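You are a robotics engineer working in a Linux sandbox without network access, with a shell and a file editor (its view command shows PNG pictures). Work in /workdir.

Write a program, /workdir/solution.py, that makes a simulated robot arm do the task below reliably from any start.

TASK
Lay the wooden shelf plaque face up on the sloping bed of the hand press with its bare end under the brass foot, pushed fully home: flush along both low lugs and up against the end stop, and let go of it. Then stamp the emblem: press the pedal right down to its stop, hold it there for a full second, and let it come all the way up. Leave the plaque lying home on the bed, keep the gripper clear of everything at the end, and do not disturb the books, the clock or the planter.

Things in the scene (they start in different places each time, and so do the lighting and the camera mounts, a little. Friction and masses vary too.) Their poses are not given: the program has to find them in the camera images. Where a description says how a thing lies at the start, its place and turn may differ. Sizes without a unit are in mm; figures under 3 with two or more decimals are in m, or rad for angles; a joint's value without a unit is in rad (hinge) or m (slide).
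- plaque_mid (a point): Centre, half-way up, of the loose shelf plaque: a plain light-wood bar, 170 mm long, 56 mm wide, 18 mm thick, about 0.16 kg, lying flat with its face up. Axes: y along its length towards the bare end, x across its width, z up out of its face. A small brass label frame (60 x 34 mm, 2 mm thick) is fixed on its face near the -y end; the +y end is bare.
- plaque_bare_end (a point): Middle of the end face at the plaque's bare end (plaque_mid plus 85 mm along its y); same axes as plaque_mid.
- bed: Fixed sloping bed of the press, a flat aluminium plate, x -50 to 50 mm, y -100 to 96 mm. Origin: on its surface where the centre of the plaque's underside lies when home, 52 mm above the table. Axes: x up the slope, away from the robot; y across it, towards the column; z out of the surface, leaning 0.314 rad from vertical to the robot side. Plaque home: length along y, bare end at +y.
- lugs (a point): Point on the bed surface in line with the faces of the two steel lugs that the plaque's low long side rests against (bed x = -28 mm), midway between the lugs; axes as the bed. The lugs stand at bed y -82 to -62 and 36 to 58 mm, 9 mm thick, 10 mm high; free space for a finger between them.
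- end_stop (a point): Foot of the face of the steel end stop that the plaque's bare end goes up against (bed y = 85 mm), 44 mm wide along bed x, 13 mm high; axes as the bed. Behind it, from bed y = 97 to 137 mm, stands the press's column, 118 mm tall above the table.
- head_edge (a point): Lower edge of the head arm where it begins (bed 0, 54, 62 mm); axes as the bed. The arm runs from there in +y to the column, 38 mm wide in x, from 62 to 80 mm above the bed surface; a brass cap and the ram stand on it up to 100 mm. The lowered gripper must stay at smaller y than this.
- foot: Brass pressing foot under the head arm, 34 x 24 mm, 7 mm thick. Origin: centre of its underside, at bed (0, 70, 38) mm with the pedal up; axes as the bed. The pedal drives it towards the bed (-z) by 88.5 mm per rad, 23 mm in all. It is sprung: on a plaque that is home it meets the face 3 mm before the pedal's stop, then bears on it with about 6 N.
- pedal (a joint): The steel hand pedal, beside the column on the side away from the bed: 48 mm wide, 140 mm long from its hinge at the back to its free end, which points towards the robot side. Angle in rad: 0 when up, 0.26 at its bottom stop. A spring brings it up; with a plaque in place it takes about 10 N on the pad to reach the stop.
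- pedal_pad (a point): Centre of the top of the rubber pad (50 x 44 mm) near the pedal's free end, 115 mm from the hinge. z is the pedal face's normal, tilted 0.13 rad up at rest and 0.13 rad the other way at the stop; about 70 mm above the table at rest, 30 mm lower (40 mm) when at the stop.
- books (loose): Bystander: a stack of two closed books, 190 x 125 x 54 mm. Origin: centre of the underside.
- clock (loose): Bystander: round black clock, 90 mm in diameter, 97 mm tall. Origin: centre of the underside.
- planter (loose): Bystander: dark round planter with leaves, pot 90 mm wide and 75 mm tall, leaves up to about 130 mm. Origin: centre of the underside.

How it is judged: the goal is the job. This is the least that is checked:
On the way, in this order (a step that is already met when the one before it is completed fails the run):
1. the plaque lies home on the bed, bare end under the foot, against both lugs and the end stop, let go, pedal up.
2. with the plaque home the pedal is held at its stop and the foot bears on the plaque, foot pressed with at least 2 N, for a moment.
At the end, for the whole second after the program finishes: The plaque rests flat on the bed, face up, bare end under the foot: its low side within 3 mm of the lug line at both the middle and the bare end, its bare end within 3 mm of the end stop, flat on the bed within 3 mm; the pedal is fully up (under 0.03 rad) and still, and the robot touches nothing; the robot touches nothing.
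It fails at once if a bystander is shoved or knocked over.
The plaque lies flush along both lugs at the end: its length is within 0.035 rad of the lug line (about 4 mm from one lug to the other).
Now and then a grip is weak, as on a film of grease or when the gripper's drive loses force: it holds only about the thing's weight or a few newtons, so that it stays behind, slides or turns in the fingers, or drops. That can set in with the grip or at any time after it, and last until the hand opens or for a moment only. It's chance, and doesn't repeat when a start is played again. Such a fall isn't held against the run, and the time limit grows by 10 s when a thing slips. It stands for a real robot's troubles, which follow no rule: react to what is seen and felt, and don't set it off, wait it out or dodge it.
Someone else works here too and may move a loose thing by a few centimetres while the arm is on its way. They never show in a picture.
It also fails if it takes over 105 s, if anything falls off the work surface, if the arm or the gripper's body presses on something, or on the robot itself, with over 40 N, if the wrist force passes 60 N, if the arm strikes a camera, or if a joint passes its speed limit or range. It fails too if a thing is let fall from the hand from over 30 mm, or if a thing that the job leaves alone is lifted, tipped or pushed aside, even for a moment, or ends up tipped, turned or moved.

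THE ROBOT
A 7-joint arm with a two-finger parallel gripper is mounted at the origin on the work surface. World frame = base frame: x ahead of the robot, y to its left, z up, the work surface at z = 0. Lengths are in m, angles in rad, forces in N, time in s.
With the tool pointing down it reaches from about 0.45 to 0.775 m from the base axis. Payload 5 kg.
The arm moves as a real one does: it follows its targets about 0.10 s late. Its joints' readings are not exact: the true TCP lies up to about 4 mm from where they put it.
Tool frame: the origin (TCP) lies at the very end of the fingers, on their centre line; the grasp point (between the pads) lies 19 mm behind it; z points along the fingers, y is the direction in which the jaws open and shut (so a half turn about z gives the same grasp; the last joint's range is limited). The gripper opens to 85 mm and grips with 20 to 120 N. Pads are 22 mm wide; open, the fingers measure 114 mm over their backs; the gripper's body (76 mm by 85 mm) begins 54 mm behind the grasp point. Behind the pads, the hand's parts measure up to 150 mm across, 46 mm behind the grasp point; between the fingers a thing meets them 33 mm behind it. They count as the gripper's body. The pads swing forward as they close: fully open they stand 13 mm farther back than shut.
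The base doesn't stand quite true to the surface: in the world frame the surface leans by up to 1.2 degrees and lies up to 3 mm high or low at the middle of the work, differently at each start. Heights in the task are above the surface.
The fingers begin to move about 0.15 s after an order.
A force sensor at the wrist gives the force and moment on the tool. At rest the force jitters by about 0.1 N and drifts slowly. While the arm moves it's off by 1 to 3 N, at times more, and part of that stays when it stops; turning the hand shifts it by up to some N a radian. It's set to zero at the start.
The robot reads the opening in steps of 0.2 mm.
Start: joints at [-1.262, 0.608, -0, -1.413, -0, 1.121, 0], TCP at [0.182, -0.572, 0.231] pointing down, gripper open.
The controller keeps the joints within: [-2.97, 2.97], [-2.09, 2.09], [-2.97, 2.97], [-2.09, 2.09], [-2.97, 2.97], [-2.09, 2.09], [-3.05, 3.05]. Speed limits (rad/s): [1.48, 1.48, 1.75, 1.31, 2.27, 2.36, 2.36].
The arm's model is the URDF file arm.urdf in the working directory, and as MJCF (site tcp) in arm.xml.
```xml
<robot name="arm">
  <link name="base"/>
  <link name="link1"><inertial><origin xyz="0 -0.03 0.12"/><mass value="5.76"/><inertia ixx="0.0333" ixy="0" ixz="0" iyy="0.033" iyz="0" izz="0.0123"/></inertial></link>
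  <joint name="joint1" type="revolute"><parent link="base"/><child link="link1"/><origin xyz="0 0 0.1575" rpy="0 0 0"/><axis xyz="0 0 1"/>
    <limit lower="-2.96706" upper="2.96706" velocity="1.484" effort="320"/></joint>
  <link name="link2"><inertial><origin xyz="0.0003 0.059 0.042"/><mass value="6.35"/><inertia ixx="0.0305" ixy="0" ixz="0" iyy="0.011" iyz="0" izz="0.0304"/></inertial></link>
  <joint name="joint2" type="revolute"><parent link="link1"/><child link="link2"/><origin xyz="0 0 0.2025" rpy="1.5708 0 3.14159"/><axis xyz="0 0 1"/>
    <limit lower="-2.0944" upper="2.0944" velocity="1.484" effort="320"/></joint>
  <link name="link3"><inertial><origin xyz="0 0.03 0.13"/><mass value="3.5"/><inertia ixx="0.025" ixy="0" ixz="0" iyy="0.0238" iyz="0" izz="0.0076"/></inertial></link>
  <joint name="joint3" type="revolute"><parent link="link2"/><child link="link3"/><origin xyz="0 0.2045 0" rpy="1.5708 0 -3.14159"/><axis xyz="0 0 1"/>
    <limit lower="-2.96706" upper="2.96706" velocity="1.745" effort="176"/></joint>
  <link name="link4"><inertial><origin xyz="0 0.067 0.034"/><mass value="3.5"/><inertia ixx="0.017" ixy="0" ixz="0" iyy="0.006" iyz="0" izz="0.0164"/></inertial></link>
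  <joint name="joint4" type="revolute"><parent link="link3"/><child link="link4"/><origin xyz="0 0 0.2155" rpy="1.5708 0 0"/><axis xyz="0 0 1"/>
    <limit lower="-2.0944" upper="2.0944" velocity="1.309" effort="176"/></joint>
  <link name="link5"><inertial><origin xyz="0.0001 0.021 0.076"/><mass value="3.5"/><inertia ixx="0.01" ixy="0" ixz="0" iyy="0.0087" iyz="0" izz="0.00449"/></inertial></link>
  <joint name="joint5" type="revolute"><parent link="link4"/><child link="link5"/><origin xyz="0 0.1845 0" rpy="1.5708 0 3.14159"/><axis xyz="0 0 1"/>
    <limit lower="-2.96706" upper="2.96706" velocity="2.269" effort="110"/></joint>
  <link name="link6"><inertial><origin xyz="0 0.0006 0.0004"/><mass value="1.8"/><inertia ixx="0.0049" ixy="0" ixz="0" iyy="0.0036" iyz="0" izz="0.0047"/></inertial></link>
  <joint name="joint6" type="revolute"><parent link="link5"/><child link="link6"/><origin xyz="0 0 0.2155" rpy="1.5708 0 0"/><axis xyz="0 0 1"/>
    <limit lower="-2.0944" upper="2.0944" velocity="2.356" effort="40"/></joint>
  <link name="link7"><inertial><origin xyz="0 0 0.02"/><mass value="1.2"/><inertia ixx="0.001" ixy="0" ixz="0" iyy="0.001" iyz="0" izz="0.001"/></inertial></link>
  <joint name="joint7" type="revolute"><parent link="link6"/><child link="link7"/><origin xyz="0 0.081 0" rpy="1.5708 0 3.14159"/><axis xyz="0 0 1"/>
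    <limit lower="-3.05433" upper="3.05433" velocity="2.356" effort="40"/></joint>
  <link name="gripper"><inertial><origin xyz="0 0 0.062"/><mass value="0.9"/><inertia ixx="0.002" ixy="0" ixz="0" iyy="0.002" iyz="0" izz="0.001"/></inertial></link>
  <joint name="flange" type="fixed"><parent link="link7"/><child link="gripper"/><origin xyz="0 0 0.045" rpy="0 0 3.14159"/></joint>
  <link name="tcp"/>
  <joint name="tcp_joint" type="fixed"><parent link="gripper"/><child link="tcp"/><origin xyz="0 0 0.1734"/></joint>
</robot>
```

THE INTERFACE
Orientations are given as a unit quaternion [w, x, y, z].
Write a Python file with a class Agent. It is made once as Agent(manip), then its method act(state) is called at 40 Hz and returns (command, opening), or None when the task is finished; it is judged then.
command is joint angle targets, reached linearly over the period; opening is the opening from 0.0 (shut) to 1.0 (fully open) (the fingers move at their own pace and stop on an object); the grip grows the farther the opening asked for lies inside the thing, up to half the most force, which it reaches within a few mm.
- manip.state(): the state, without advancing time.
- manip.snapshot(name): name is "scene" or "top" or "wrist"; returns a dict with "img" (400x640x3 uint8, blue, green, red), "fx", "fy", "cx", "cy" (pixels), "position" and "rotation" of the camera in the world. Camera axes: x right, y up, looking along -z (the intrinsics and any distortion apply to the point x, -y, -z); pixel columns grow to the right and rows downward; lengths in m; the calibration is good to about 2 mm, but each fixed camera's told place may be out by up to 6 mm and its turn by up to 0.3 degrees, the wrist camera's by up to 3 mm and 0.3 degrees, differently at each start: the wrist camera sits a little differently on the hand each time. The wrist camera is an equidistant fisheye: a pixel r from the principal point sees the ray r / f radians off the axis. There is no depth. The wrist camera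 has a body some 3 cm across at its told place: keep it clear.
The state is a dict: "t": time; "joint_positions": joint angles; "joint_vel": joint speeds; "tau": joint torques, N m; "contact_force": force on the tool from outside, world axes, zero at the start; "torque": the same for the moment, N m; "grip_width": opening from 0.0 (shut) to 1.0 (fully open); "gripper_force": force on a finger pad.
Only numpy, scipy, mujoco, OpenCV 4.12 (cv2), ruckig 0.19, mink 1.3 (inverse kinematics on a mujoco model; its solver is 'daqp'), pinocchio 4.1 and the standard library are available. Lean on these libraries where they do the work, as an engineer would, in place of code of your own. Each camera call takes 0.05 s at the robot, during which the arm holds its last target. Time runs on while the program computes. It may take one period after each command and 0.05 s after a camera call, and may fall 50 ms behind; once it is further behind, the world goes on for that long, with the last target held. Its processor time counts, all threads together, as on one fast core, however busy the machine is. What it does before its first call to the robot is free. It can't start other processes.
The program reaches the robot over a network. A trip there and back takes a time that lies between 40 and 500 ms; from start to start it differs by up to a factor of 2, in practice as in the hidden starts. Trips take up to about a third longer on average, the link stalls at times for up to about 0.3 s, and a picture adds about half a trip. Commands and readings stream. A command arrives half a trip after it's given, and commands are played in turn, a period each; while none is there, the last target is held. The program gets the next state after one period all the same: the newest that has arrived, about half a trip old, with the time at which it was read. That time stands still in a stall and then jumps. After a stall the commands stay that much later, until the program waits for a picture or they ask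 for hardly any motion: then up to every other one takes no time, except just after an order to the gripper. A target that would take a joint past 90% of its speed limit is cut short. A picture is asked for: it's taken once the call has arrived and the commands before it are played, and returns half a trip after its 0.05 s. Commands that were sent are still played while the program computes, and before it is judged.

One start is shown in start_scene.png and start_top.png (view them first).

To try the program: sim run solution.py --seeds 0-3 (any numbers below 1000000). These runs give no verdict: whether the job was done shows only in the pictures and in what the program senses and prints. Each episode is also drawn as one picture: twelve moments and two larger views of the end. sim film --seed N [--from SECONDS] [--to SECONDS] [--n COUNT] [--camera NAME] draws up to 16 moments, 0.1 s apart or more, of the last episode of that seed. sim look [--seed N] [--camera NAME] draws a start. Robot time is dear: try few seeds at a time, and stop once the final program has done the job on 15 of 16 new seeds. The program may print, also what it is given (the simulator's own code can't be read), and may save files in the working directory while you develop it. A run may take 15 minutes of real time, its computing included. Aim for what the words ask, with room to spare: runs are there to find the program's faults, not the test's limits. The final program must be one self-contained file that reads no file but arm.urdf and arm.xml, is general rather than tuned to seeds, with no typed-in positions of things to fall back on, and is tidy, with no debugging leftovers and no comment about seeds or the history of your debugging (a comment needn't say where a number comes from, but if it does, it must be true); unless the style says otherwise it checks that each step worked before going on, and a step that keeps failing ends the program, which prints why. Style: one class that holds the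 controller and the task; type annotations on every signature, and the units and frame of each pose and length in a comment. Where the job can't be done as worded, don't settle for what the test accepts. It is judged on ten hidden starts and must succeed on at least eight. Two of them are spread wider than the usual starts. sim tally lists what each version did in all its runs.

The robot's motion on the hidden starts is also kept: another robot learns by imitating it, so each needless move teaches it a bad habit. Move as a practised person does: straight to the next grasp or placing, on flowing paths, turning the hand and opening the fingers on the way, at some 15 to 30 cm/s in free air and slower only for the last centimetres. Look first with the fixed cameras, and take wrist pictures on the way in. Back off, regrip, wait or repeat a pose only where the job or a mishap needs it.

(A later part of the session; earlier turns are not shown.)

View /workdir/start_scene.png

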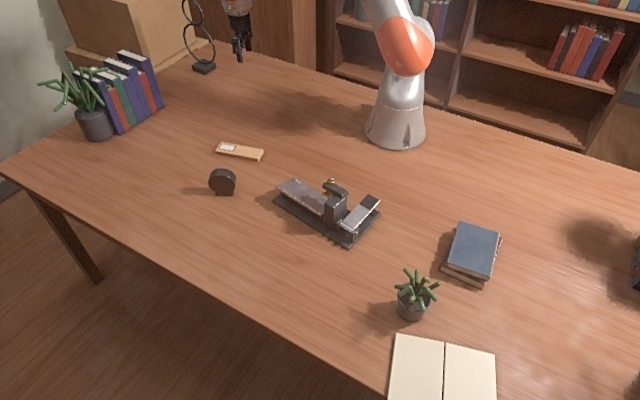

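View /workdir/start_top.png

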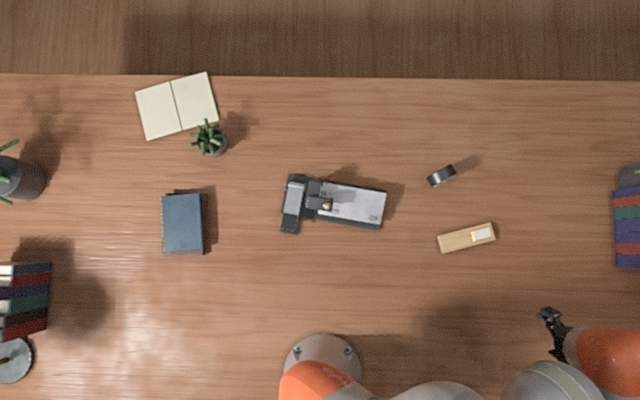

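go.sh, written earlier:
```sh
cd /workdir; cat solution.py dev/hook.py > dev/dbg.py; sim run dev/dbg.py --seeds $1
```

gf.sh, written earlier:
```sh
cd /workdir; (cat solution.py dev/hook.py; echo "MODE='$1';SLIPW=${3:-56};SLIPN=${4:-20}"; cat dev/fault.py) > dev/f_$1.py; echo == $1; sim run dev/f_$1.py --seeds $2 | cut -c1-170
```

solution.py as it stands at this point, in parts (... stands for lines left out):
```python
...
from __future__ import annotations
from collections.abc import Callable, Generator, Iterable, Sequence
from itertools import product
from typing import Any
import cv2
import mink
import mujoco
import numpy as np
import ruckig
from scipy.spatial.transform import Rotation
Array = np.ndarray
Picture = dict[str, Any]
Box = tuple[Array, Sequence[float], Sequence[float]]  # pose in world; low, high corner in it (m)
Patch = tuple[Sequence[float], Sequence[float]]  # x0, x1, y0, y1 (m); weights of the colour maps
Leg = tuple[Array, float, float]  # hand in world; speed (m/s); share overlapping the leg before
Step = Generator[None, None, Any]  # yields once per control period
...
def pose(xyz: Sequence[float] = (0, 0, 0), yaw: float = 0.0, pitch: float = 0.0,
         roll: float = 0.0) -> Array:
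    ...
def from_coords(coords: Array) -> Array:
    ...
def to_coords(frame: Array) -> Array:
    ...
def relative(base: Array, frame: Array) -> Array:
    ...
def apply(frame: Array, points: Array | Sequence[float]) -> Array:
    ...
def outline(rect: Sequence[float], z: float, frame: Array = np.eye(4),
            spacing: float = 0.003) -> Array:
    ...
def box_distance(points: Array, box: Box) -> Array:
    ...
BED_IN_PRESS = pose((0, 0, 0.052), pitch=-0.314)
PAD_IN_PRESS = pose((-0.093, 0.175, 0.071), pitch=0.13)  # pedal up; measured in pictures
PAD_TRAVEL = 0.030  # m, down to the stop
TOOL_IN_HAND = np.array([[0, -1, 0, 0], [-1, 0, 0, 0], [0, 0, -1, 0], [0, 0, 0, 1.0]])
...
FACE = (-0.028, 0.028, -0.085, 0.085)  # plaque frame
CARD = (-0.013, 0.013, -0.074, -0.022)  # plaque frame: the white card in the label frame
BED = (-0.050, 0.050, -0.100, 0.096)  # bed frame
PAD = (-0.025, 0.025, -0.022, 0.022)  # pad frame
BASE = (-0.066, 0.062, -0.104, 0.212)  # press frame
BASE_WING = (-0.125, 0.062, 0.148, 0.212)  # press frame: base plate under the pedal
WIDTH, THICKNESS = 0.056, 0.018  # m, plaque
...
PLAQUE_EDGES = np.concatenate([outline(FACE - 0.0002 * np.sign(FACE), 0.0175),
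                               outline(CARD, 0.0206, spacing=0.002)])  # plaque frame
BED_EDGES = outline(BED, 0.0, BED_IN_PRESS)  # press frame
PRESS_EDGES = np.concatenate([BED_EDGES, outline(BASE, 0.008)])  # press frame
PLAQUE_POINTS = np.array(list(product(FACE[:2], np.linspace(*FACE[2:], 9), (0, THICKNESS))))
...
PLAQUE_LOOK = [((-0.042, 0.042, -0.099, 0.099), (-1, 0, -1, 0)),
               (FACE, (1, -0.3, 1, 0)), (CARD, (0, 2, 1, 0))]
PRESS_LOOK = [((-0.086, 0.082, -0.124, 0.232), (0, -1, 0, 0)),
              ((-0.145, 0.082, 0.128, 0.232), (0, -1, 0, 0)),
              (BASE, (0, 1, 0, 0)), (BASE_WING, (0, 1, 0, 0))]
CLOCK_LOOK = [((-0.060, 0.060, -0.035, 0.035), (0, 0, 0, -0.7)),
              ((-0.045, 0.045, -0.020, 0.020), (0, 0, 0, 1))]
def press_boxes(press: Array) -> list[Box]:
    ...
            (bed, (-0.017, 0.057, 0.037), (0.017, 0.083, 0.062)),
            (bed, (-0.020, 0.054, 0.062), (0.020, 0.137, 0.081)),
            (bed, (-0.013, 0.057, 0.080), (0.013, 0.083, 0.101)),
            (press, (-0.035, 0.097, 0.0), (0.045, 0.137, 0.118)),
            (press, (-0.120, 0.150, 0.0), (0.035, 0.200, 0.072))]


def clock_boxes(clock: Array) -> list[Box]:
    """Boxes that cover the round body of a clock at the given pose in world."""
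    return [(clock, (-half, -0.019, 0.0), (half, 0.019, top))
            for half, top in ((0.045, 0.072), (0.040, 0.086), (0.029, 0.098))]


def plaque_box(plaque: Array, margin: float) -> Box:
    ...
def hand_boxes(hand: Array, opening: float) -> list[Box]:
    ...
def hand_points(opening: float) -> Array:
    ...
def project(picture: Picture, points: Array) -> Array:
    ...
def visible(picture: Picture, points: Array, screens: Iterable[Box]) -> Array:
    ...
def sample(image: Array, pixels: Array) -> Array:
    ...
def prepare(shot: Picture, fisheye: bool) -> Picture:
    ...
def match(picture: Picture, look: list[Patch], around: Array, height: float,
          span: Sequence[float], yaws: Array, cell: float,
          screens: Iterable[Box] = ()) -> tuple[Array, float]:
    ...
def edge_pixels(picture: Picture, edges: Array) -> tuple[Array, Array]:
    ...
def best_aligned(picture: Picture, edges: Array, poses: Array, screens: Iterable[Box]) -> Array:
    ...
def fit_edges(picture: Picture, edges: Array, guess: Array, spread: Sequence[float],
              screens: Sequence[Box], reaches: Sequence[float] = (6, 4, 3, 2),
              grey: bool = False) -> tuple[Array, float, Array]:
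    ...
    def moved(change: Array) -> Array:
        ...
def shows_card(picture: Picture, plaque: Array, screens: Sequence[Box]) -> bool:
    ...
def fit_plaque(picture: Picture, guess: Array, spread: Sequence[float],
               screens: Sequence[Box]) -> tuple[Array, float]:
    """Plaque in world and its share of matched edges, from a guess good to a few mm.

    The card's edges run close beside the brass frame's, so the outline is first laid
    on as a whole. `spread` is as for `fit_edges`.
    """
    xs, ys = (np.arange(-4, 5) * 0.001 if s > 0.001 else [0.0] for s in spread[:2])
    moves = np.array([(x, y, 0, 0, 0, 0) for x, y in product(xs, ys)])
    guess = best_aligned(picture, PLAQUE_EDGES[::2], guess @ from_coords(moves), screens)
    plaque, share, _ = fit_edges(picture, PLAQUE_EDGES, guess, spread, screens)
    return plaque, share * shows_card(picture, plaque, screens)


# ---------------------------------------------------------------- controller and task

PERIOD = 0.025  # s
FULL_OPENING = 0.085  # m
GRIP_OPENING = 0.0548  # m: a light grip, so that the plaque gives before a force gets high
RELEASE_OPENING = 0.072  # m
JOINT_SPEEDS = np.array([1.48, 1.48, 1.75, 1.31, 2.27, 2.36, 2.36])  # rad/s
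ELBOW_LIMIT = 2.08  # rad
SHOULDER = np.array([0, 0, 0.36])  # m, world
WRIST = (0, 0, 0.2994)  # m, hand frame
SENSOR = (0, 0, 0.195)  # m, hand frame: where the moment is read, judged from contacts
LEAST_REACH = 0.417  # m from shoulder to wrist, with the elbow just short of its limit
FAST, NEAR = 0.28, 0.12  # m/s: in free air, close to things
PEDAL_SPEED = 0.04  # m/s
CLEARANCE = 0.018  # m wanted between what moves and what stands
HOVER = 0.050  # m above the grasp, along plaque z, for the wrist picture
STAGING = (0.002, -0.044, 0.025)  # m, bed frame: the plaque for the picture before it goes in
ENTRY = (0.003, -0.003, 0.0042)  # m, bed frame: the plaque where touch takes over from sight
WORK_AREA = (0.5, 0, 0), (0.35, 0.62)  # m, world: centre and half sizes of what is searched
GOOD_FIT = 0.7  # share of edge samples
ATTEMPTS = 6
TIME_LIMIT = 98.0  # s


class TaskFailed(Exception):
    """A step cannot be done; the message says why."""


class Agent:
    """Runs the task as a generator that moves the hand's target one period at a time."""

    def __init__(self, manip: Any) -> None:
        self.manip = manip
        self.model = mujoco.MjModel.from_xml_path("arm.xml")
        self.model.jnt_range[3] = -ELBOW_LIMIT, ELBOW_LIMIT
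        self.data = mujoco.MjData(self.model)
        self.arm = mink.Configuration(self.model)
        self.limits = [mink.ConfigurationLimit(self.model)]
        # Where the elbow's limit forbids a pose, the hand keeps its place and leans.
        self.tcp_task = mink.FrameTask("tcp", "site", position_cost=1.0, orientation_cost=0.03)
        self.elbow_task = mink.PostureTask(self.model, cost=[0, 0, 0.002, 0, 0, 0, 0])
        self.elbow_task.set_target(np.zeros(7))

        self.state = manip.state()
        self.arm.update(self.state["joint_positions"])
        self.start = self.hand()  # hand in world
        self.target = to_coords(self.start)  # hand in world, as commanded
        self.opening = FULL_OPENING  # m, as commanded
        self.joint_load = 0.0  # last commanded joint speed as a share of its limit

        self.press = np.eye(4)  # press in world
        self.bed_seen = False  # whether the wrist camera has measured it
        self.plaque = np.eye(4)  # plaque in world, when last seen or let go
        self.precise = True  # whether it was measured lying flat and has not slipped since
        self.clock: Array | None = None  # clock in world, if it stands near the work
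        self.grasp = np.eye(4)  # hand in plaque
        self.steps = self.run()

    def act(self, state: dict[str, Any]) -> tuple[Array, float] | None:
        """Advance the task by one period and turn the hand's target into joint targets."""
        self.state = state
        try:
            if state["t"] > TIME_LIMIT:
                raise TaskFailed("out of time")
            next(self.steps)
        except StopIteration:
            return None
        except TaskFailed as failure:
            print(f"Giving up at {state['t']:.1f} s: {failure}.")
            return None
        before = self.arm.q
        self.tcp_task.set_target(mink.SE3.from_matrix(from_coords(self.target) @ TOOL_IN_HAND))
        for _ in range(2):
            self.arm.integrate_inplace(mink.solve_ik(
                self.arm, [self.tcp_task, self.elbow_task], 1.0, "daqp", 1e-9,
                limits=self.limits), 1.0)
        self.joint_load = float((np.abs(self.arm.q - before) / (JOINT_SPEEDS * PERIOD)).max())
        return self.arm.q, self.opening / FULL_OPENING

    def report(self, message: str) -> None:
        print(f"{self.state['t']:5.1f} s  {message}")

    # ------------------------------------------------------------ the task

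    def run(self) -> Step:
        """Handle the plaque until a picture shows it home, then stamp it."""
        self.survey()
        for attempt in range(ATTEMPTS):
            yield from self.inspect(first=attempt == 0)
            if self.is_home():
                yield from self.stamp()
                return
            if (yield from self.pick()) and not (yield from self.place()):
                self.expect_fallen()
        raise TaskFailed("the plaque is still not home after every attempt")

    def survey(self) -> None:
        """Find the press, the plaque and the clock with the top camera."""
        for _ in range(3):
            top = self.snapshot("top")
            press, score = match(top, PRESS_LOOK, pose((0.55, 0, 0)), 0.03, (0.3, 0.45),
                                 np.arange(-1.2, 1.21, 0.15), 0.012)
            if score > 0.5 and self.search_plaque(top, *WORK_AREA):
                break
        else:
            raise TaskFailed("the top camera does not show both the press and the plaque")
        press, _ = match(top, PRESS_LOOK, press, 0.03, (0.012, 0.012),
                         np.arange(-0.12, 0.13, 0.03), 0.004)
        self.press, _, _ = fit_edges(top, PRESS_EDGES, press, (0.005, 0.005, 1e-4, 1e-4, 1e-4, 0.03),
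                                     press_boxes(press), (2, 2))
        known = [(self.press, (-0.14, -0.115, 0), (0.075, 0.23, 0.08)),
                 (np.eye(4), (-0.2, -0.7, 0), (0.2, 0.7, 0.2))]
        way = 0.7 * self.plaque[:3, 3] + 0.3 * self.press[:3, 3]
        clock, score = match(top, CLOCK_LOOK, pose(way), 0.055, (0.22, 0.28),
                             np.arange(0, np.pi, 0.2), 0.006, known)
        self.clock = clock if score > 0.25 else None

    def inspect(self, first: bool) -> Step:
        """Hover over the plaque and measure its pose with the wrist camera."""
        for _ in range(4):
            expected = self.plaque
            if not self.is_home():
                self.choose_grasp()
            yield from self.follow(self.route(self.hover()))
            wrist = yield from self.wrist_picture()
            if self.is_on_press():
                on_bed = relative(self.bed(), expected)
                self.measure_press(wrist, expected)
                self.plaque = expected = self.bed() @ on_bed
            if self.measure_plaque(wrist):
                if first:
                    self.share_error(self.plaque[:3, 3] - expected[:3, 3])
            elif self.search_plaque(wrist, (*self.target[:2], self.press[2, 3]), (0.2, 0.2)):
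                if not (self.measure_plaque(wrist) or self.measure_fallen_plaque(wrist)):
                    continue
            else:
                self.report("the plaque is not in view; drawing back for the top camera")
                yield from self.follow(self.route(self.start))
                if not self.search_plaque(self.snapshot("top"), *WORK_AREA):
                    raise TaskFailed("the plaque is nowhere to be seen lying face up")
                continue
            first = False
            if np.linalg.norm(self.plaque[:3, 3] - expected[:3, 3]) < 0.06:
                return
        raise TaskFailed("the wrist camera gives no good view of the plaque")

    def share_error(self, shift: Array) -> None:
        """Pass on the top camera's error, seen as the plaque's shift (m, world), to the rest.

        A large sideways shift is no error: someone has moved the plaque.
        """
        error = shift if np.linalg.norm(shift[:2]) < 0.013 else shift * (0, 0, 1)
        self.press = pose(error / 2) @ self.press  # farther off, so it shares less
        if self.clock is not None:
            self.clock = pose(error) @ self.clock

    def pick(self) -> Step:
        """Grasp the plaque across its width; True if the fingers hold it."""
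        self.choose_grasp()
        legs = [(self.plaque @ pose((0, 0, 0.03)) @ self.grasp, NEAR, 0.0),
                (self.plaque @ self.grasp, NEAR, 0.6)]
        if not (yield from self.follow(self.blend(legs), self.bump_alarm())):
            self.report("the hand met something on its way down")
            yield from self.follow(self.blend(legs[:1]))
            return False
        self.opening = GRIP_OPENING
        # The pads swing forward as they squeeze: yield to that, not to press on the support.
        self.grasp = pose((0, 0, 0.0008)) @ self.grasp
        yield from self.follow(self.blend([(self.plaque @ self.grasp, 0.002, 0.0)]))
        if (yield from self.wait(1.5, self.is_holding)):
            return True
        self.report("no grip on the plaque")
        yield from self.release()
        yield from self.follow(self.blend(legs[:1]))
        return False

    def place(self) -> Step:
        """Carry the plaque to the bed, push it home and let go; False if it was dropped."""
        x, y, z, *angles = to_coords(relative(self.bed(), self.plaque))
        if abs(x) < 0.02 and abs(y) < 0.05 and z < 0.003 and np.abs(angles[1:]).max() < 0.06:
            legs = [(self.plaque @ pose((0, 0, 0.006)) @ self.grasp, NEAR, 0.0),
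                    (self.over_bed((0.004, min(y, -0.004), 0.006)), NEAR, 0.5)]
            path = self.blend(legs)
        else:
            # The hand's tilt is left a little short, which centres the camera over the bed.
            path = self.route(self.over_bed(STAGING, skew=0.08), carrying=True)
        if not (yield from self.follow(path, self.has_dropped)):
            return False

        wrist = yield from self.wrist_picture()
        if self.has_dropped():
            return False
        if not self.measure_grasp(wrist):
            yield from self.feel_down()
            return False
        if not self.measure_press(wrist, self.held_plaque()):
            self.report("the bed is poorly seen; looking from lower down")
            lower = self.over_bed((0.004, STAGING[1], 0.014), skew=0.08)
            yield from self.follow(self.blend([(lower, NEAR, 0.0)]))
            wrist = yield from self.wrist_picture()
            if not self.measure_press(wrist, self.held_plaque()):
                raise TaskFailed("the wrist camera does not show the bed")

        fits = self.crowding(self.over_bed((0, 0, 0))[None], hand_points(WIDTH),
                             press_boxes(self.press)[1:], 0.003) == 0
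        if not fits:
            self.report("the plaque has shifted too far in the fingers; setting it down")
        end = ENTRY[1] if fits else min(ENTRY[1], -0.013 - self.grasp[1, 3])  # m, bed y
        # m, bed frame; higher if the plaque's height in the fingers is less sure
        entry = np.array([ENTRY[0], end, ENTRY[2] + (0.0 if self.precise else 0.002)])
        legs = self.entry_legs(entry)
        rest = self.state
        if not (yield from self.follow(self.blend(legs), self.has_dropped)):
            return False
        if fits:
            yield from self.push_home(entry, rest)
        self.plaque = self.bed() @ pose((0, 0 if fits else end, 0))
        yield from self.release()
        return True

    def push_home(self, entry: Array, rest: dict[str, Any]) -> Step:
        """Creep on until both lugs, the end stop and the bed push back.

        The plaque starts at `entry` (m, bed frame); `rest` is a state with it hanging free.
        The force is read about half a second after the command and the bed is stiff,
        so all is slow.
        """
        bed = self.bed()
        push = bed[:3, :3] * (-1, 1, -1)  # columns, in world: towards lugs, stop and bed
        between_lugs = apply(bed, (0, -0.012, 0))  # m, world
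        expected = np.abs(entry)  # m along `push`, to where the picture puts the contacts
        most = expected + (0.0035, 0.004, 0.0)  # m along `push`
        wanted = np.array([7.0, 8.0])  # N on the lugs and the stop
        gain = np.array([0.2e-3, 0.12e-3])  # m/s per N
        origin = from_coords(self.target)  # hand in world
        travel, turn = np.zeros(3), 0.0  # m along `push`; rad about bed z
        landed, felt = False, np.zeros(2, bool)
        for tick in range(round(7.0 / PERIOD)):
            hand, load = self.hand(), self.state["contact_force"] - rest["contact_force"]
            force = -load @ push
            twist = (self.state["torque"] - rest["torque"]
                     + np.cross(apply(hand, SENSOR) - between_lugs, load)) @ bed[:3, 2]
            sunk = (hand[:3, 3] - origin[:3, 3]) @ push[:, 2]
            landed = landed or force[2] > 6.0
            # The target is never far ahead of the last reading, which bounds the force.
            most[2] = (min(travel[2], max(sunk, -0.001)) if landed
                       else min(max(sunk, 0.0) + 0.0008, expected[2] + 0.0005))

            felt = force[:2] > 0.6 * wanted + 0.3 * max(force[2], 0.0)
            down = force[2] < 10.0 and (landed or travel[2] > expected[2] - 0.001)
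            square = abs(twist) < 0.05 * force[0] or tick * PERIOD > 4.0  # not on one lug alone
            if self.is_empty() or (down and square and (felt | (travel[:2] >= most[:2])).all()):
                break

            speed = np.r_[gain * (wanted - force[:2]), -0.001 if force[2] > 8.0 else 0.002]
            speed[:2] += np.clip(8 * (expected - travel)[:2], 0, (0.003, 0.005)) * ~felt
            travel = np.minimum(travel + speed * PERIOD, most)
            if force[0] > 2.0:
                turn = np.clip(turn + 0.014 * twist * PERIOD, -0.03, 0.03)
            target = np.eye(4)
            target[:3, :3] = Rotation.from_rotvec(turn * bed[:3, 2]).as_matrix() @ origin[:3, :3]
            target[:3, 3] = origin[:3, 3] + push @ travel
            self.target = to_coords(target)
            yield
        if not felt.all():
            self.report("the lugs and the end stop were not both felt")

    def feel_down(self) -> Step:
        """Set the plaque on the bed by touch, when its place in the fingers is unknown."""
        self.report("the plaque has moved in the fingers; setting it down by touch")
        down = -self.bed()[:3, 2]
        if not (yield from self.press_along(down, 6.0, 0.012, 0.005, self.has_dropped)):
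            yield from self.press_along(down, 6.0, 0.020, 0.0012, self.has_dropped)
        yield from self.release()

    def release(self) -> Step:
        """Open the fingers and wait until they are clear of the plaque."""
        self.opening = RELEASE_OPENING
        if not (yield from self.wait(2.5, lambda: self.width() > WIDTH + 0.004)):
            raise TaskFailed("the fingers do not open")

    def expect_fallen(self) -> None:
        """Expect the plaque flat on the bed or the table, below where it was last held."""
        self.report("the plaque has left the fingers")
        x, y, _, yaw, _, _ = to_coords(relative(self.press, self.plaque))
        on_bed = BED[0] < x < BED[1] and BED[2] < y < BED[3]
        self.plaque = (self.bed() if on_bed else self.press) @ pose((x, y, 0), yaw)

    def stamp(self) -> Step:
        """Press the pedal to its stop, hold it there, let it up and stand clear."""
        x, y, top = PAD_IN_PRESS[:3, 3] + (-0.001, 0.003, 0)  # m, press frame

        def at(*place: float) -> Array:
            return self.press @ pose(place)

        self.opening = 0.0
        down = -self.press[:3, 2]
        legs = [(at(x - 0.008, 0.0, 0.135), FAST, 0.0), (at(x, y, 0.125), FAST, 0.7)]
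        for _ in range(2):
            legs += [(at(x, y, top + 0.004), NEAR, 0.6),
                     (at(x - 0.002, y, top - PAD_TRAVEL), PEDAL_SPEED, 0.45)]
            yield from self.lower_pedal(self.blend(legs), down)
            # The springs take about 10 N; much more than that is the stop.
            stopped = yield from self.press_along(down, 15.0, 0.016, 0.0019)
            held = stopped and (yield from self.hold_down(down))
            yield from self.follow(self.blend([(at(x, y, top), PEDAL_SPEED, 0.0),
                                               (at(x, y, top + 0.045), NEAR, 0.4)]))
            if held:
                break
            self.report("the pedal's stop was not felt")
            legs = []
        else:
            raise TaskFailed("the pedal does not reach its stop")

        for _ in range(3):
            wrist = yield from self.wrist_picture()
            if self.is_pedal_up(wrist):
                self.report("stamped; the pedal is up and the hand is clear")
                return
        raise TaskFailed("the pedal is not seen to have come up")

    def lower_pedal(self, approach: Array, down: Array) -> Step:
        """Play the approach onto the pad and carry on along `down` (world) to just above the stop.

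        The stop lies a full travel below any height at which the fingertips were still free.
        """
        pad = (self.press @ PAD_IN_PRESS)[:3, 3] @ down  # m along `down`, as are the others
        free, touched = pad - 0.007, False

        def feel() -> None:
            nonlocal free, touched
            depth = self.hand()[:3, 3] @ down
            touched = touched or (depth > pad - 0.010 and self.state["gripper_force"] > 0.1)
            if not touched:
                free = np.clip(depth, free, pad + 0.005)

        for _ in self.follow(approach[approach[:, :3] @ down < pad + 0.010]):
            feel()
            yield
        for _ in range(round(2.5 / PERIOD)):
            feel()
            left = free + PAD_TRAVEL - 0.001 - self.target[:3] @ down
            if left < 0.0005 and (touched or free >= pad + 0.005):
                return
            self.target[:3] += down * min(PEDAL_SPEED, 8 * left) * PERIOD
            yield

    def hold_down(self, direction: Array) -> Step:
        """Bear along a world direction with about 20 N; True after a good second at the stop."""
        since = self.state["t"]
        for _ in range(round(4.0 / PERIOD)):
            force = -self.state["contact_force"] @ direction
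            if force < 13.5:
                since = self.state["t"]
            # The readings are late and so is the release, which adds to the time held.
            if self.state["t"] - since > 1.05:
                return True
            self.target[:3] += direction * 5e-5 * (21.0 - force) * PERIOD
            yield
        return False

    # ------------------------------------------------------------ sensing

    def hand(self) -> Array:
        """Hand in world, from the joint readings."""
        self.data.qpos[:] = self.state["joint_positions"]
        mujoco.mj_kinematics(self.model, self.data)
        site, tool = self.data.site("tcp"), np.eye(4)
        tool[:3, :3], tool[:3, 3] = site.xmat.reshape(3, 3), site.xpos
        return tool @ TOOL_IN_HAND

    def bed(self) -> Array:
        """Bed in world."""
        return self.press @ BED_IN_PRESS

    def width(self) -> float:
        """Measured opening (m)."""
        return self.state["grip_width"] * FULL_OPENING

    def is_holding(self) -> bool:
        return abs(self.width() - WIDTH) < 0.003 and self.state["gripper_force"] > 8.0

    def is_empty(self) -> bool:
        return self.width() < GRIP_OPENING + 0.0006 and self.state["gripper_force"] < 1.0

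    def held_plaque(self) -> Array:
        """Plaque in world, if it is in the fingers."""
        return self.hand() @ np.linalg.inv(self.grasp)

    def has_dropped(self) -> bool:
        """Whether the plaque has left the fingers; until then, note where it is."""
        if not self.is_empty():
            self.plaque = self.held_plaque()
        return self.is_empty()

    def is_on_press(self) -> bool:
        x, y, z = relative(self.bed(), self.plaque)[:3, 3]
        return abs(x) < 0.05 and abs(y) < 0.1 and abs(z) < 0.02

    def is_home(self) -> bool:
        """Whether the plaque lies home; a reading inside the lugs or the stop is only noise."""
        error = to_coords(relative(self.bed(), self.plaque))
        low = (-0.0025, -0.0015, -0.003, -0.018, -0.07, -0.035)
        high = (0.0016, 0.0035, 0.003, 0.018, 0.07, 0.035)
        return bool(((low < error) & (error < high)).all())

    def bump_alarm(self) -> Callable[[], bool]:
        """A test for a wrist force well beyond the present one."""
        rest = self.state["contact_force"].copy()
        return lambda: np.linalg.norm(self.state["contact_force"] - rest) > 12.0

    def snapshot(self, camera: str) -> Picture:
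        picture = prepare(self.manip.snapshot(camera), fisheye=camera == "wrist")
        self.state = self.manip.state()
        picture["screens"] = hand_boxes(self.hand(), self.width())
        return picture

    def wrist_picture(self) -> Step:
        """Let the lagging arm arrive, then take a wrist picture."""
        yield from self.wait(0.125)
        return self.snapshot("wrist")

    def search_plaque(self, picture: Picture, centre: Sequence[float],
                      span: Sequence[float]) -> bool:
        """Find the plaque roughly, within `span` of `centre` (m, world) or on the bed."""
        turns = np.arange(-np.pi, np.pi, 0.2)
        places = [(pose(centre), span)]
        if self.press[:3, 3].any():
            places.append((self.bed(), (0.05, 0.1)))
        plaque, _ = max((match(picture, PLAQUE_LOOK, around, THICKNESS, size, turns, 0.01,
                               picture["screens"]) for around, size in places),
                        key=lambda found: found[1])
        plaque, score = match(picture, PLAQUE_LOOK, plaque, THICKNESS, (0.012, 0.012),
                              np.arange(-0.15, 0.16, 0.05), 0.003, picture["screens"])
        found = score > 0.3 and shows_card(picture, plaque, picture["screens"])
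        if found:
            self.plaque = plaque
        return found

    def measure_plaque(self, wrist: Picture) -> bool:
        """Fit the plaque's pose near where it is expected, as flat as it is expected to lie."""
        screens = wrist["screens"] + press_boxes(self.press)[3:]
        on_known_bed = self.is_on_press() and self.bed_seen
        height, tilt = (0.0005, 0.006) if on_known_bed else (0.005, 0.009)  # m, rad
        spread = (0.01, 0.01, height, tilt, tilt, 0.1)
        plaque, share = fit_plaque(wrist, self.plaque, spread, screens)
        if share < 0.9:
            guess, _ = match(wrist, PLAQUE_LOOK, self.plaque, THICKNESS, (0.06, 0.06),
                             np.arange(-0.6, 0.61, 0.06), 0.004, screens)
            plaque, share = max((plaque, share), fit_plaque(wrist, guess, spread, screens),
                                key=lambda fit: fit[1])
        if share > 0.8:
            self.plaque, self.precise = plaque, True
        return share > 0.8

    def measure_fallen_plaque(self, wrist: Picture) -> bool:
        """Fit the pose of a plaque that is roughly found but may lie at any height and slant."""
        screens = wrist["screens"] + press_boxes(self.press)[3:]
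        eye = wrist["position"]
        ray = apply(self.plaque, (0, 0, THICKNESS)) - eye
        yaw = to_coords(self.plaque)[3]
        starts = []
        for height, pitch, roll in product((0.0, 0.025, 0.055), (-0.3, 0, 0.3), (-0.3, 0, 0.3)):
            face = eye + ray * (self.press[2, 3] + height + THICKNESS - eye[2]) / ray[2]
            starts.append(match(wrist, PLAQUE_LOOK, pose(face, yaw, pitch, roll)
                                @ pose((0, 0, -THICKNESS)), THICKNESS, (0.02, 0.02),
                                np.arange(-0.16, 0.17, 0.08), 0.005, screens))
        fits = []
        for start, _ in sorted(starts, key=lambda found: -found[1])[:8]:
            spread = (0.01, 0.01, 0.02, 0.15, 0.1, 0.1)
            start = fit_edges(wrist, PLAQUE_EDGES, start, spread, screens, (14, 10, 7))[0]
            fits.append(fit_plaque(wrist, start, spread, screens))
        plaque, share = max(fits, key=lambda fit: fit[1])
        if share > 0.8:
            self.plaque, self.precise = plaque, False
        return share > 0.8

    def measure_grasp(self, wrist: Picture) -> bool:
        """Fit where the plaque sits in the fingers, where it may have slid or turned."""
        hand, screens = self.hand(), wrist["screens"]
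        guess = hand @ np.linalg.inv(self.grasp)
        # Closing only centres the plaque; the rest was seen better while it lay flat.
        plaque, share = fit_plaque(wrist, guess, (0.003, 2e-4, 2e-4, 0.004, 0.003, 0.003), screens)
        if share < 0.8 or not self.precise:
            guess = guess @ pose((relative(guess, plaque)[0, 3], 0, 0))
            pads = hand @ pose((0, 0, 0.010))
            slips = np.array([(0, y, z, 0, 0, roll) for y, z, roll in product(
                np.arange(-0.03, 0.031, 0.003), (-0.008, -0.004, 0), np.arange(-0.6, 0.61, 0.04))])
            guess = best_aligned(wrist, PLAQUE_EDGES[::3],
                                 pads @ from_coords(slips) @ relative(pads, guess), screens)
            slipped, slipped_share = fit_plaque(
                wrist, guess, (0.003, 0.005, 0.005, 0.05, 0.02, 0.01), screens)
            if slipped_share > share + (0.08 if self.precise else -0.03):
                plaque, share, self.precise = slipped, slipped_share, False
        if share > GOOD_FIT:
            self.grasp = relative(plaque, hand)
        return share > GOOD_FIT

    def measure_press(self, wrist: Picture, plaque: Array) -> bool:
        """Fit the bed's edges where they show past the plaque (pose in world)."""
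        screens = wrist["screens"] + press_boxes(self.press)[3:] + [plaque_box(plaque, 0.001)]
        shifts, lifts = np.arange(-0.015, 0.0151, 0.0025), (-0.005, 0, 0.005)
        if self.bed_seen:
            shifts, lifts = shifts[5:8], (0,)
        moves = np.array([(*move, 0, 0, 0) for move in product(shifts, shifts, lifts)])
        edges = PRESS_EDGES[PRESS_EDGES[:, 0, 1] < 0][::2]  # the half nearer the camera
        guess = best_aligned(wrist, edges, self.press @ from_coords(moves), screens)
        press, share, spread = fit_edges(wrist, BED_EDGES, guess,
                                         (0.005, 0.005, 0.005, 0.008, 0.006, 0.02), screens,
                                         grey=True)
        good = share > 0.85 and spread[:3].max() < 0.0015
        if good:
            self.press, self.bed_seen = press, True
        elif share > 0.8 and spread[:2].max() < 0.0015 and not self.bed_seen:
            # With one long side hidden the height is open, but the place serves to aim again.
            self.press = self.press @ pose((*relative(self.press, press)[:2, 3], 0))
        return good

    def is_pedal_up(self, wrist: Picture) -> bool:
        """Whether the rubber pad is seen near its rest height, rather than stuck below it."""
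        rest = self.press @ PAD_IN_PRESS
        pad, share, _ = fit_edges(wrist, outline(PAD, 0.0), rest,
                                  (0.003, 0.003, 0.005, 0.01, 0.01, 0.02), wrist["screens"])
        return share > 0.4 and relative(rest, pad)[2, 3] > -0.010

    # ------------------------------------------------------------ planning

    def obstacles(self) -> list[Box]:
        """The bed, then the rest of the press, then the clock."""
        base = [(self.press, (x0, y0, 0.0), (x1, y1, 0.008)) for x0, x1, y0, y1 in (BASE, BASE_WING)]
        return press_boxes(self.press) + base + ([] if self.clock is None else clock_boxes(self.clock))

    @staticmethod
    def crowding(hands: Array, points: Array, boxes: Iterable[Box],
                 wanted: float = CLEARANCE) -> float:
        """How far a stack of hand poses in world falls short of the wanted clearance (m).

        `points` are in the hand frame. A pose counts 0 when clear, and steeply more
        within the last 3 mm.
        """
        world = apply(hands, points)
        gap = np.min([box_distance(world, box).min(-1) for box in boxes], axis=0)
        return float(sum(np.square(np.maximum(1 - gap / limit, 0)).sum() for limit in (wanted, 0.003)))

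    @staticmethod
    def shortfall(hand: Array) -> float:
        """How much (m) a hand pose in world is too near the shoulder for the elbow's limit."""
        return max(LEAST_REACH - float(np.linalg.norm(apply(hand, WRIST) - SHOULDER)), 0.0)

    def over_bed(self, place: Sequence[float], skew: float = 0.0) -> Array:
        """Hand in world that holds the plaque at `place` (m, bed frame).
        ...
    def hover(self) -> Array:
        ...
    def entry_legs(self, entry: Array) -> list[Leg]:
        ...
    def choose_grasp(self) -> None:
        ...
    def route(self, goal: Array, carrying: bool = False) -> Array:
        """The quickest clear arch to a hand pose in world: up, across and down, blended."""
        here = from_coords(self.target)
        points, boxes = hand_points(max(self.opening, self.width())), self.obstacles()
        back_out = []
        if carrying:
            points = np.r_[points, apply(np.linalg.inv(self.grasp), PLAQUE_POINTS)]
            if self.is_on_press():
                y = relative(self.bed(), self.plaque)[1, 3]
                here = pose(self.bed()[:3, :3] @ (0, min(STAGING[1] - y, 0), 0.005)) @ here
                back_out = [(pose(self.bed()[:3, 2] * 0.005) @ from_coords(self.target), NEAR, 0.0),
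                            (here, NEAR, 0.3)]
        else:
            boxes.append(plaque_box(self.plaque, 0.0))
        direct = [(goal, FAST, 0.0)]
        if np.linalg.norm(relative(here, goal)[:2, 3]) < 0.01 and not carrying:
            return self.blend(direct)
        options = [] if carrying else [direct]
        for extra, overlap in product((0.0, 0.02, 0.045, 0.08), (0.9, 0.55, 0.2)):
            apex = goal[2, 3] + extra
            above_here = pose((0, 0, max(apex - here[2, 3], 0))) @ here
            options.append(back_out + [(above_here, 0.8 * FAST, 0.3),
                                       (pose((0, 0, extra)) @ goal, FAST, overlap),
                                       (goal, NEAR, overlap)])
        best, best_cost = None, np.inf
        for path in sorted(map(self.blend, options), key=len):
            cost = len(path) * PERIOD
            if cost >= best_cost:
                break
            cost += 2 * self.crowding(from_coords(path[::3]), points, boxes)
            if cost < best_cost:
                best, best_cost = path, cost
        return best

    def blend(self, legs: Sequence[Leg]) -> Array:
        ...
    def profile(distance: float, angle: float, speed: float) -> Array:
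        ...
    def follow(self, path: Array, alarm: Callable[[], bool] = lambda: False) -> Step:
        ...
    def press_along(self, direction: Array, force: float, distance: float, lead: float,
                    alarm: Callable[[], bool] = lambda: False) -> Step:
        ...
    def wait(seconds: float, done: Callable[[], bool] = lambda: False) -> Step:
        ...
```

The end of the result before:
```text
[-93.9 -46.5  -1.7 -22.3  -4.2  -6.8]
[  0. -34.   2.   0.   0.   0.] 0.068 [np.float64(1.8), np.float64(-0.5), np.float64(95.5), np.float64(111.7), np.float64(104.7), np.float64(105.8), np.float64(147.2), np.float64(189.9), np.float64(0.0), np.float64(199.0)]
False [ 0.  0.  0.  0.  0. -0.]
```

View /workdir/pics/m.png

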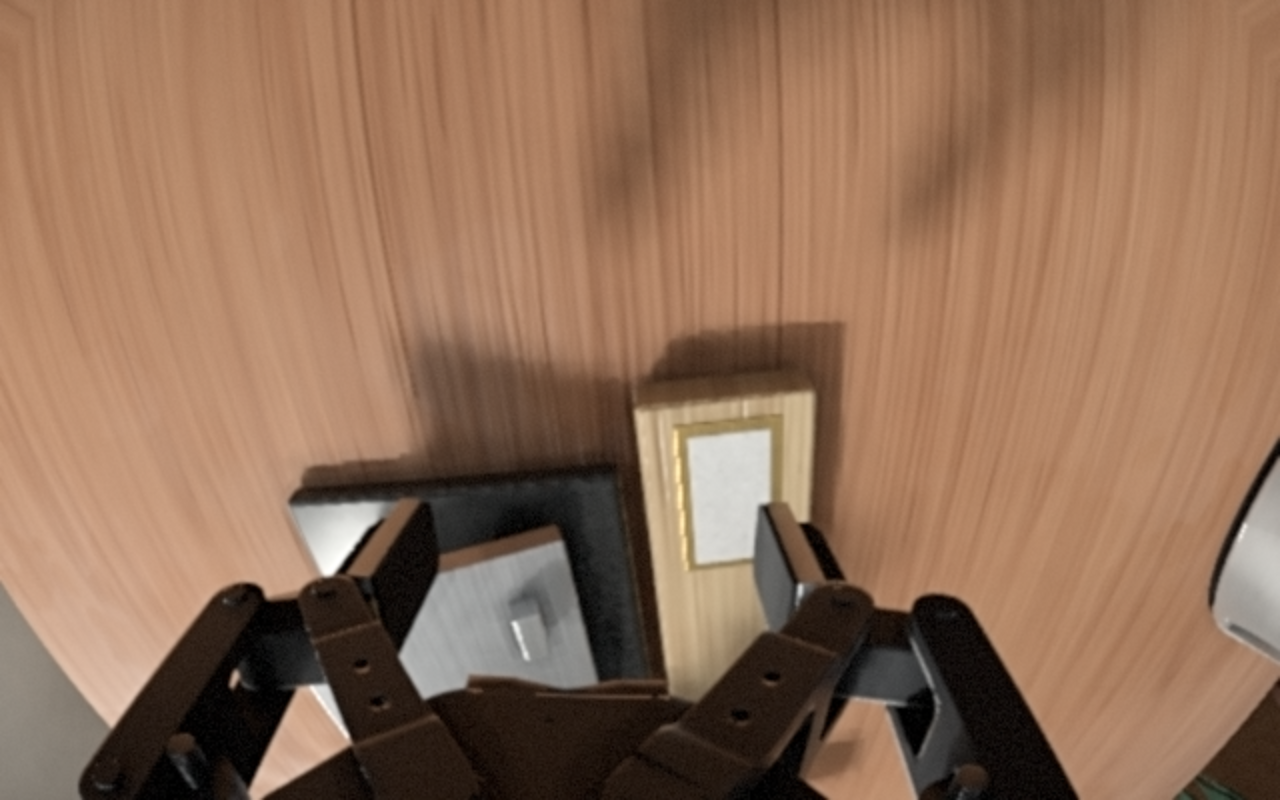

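```bash
cd /workdir; python - <<'E'
exec(open('dev/ed.py').read())
between('    def pick(self)','        self.opening = GRIP_OPENING','''    def pick(self) -> Step:
        """Grasp the plaque across its width; True if the fingers hold it."""
        self.choose_grasp()
        goal, up = self.plaque @ self.grasp, self.plaque[:3, 2]
        above = pose(0.03 * up) @ goal
        # A plaque that has fallen against the press is approached by touch at the end.
        tight = not self.is_on_press() and self.crowding(
            goal[None], hand_points(self.opening), press_boxes(self.press) + base_boxes(self.press),
            0.004) > 0
        end = pose(0.008 * tight * up) @ goal
        path = self.quickest([[(above, NEAR, 0.0), (end, NEAR, 0.6)]] + [
            [(self.hover(), NEAR, 0.0), (end, NEAR, overlap)] for overlap in (0.5, 0.1)],
            hand_points(self.opening), self.obstacles())
        if not (yield from self.follow(path, self.bump_alarm())):
            self.report("the hand met something on its way down")
            yield from self.follow(self.blend([(above, NEAR, 0.0)]))
            return False
        if tight:
            yield from self.wait(0.6)
            yield from self.press_along(-up, 5.0, 0.008, 0.0009)
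            self.grasp = relative(self.plaque, self.hand())
''')
rep('''        yield from self.release()
        yield from self.follow(self.blend(legs[:1]))
''','''        yield from self.release()
        yield from self.follow(self.blend([(above, NEAR, 0.0)]))
''')
rep('''def clock_boxes''','''def base_boxes(press: Array) -> list[Box]:
    """The base plate of a press at the given pose in world."""
    return [(press, (x0, y0, 0.0), (x1, y1, 0.008)) for x0, x1, y0, y1 in (BASE, BASE_WING)]


def clock_boxes''')
between('        base = [(self.press, (x0','    @staticmethod\n    def crowding','''        clock = [] if self.clock is None else clock_boxes(self.clock)
        return press_boxes(self.press) + base_boxes(self.press) + clock

''')
rep('''        best, best_cost = None, np.inf
        for path''','''        return self.quickest(options, points, boxes)

    def quickest(self, options: Iterable[Sequence[Leg]], points: Array, boxes: list[Box]) -> Array:
        """The path that best trades time against clearance of `points` (m, hand frame)."""
        best, best_cost = None, np.inf
        for path''')
save()
E
(bash dev/gf.sh lug 30 > /tmp/a &  bash dev/gf.sh edge 31 >/tmp/b & bash dev/go.sh 6,130 > /tmp/c & wait); cat /tmp/a /tmp/b /tmp/c
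```

```text
== lug
seed 30: stopped at 10.59 s: the force at the wrist passed 60 N (10.59 s, 0.36 s of it while the program computed)
  peaks (forces smoothed over 0.04 s; joint_speed as a share of its limit): {'wrist_N': 67.08, 'joint_speed': 0.48}
  printed:
    /workdir/data/run_1799217261470014277.pkl
      0.3 s  press [541.77  15.65  41.19] plaque [ 384.84 -185.35 -341.59] clock None
      3.4 s  plaque True [  4.46   1.01  -3.2  -35.84  -5.03  -3.55] share 0.99 sd [0.14 0.18 0.37 6.25 8.04 1.35] fits 1
      6.0 s  FAULT lug
      7.1 s  the plaque has left the fingers
      8.7 s  plaque True [-31.4   41.61  10.81 141.03  -1.66  -9.59] share 0.82 sd [0.26 0.5  0.64 7.38 8.54 4.19] fits 2
seed 30 drawn, picture: /workdir/pics/film_54_30.png
1 run
== edge
seed 31: ran (28.58 s, 0.63 s of it while the program computed)
  peaks (forces smoothed over 0.04 s; joint_speed as a share of its limit): {'wrist_N': 33.05, 'joint_speed': 0.6}; upsets: ['plaque was moved 18 mm at 2.4 s']
  printed:
    /workdir/data/run_1799217261695908659.pkl
      0.4 s  press [536.19  34.08 -30.92] plaque [ 514.84 -235.35 -341.59] clock [ 239.89  -64.54 2141.59]
      3.6 s  plaque True [-13.4    8.09  -0.6   -1.19  -0.52   0.64] share 0.99 sd [0.14 0.19 0.37 6.57 7.99 1.42] fits 2
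      6.1 s  FAULT edge
      7.5 s  the plaque has left the fingers
      8.9 s  press True [-6.86 -4.99  0.74 -3.4  -3.28  4.97] share 1.00 sd [0.49 0.55 0.57 6.89 5.68 4.75] fits 1
      8.9 s  HOME False [-0.  0. -0.  0.  0. -0.] share 0.33 sd [0.19 0.2  0.38 5.15 5.6  3.17] fits 3
      8.9 s  plaque True [ 0.48  0.13 -2.58  3.28 -2.3  -3.77] share 1.00 sd [0.14 0.1  0.28 4.69 7.87 1.29] fits 4
     10.9 s  plaque True [-0.33 -3.55  1.4  -0.17 -2.78 -0.79] share 1.00 sd [0.14 0.16 0.35 5.95 7.93 1.25] fits 1
     14.3 s  grasp True [-10.   0.] d [ 2.84 -0.21  0.31  2.69 -0.58 -1.18] w 55.1 f 21 share 0.94 sd [0.1  0.1  0.16 3.15 2.9  1.63] fits 1
     14.3 s  press True [-0.38  0.91 -0.59 -0.01 -1.05  4.06] share 0.98 sd [0.46 0.46 0.61 6.94 5.93 4.7 ] fits 2
     18.0 s  pushed 2.59s F [ 4.52 -9.48  0.81] at [-1.24 -0.3   1.95 -0.73 -0.8  -0.65]
     19.9 s  press True [-0.92  0.1   0.14  0.16  1.99  1.89] share 1.00 sd [0.31 0.19 0.27 3.6  5.83 2.17] fits 1
     19.9 s  HOME True [-0.41  0.13  0.16 -0.22 -0.74 -2.  ] share 0.98 sd [0.11 0.16 0.29 4.89 5.66 1.3 ] fits 2
     23.9 s  stop at [-94.72 177.97  38.54  -0.06   0.03  -0.07]
     27.1 s  pad True [-0.16 -0.1  -1.58 -2.57  0.29 -0.26] share 0.98 sd [0.23 0.34 1.06 9.89 9.83 8.06] fits 1
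     27.1 s  stamped; the pedal is up and the hand is clear
seed 31 drawn, picture: /workdir/pics/film_57_31.png
1 run
seed 6: ran (21.31 s, 0.48 s of it while the program computed)
  peaks (forces smoothed over 0.04 s; joint_speed as a share of its limit): {'wrist_N': 30.19, 'joint_speed': 0.72}
  printed:
    /workdir/data/run_1799217261533415122.pkl
      0.3 s  press [612.92 -33.27 -64.44] plaque [ 561.55 -297.43 -491.59] clock [ 105.54  -37.36 2891.59]
      3.5 s  plaque True [-1.55  0.33  2.79 -0.03  6.98 -3.85] share 0.99 sd [0.12 0.35 0.28 2.4  6.41 1.33] fits 1
      7.6 s  grasp True [-34. 600.] d [ 1.25 -0.08 -0.01  7.66  0.24  4.11] w 55.1 f 18 share 0.90 sd [0.09 0.17 0.1  1.38 2.71 1.46] fits 1
      7.6 s  press True [ 1.05  0.17  0.14 -5.39  4.57 -7.1 ] share 0.89 sd [0.4  0.69 0.44 5.29 5.36 4.82] fits 2
     10.4 s  pushed 1.82s F [ 7.18 -6.98  1.73] at [ 0.38 -0.51  1.44 -3.56 -1.18 -2.04]
     12.2 s  press True [-0.52 -0.08  0.93 -6.09 13.93 11.78] share 1.00 sd [0.19 0.26 0.17 2.05 4.21 1.35] fits 1
     12.2 s  HOME True [ 0.01  0.31 -0.16 -2.2   2.95  5.7 ] share 0.93 sd [0.1  0.32 0.21 2.   4.95 1.31] fits 2
     16.8 s  stop at [-94.72 178.01  37.72  -0.02   0.02  -0.  ]
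     19.9 s  pad True [-0.09 -2.54  9.92 -1.26 -1.48 -0.49] share 0.79 sd [0.28 0.35 1.07 9.88 9.87 9.74] fits 1
     19.9 s  stamped; the pedal is up and the hand is clear
seed 130: ran (20.88 s, 0.41 s of it while the program computed)
  peaks (forces smoothed over 0.04 s; joint_speed as a share of its limit): {'wrist_N': 33.4, 'joint_speed': 0.73}; upsets: ['plaque was moved 34 mm at 1.7 s']
  printed:
    /workdir/data/run_1799217261340393485.pkl
      0.3 s  press [481.3   15.56 -55.43] plaque [ 446.17 -391.82 -341.59] clock [ 195.75   71.95 2541.59]
      2.9 s  plaque True [ 20.88  20.95  -1.86 -10.92   2.24   3.72] share 0.98 sd [0.16 0.44 0.34 2.62 6.52 1.56] fits 2
      7.1 s  grasp True [-34. 450.] d [ 2.77 -0.05  0.05  9.36 -0.49  0.85] w 55.1 f 21 share 0.87 sd [0.12 0.17 0.16 2.33 2.81 1.81] fits 1
      7.1 s  press True [-0.74 -5.68  0.75 -9.7  -0.88 -0.99] share 0.96 sd [0.42 0.56 0.46 5.55 4.82 4.46] fits 2
     10.4 s  pushed 2.24s F [ 6.28 -8.47  2.79] at [-0.59 -0.79  0.49 -0.47 -0.94 -2.07]
     12.3 s  press True [-1.08 -0.03  0.9   5.81 -0.41 11.37] share 1.00 sd [0.19 0.24 0.18 2.24 4.46 1.38] fits 1
     12.3 s  HOME True [-0.05  1.4   0.03  0.08 -1.03 -0.24] share 0.91 sd [0.1  0.27 0.23 2.2  4.97 1.31] fits 2
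     16.4 s  stop at [-94.82 177.97  41.01  -0.01   0.23  -0.11]
     19.4 s  pad True [ 2.4   3.2  -0.43  7.42  0.64  0.27] share 0.95 sd [0.23 0.37 1.08 9.91 9.83 8.48] fits 1
     19.4 s  stamped; the pedal is up and the hand is clear
seed 6 drawn, picture: /workdir/pics/film_56_6.png
seed 130 drawn, picture: /workdir/pics/film_56_130.png
2 run
```

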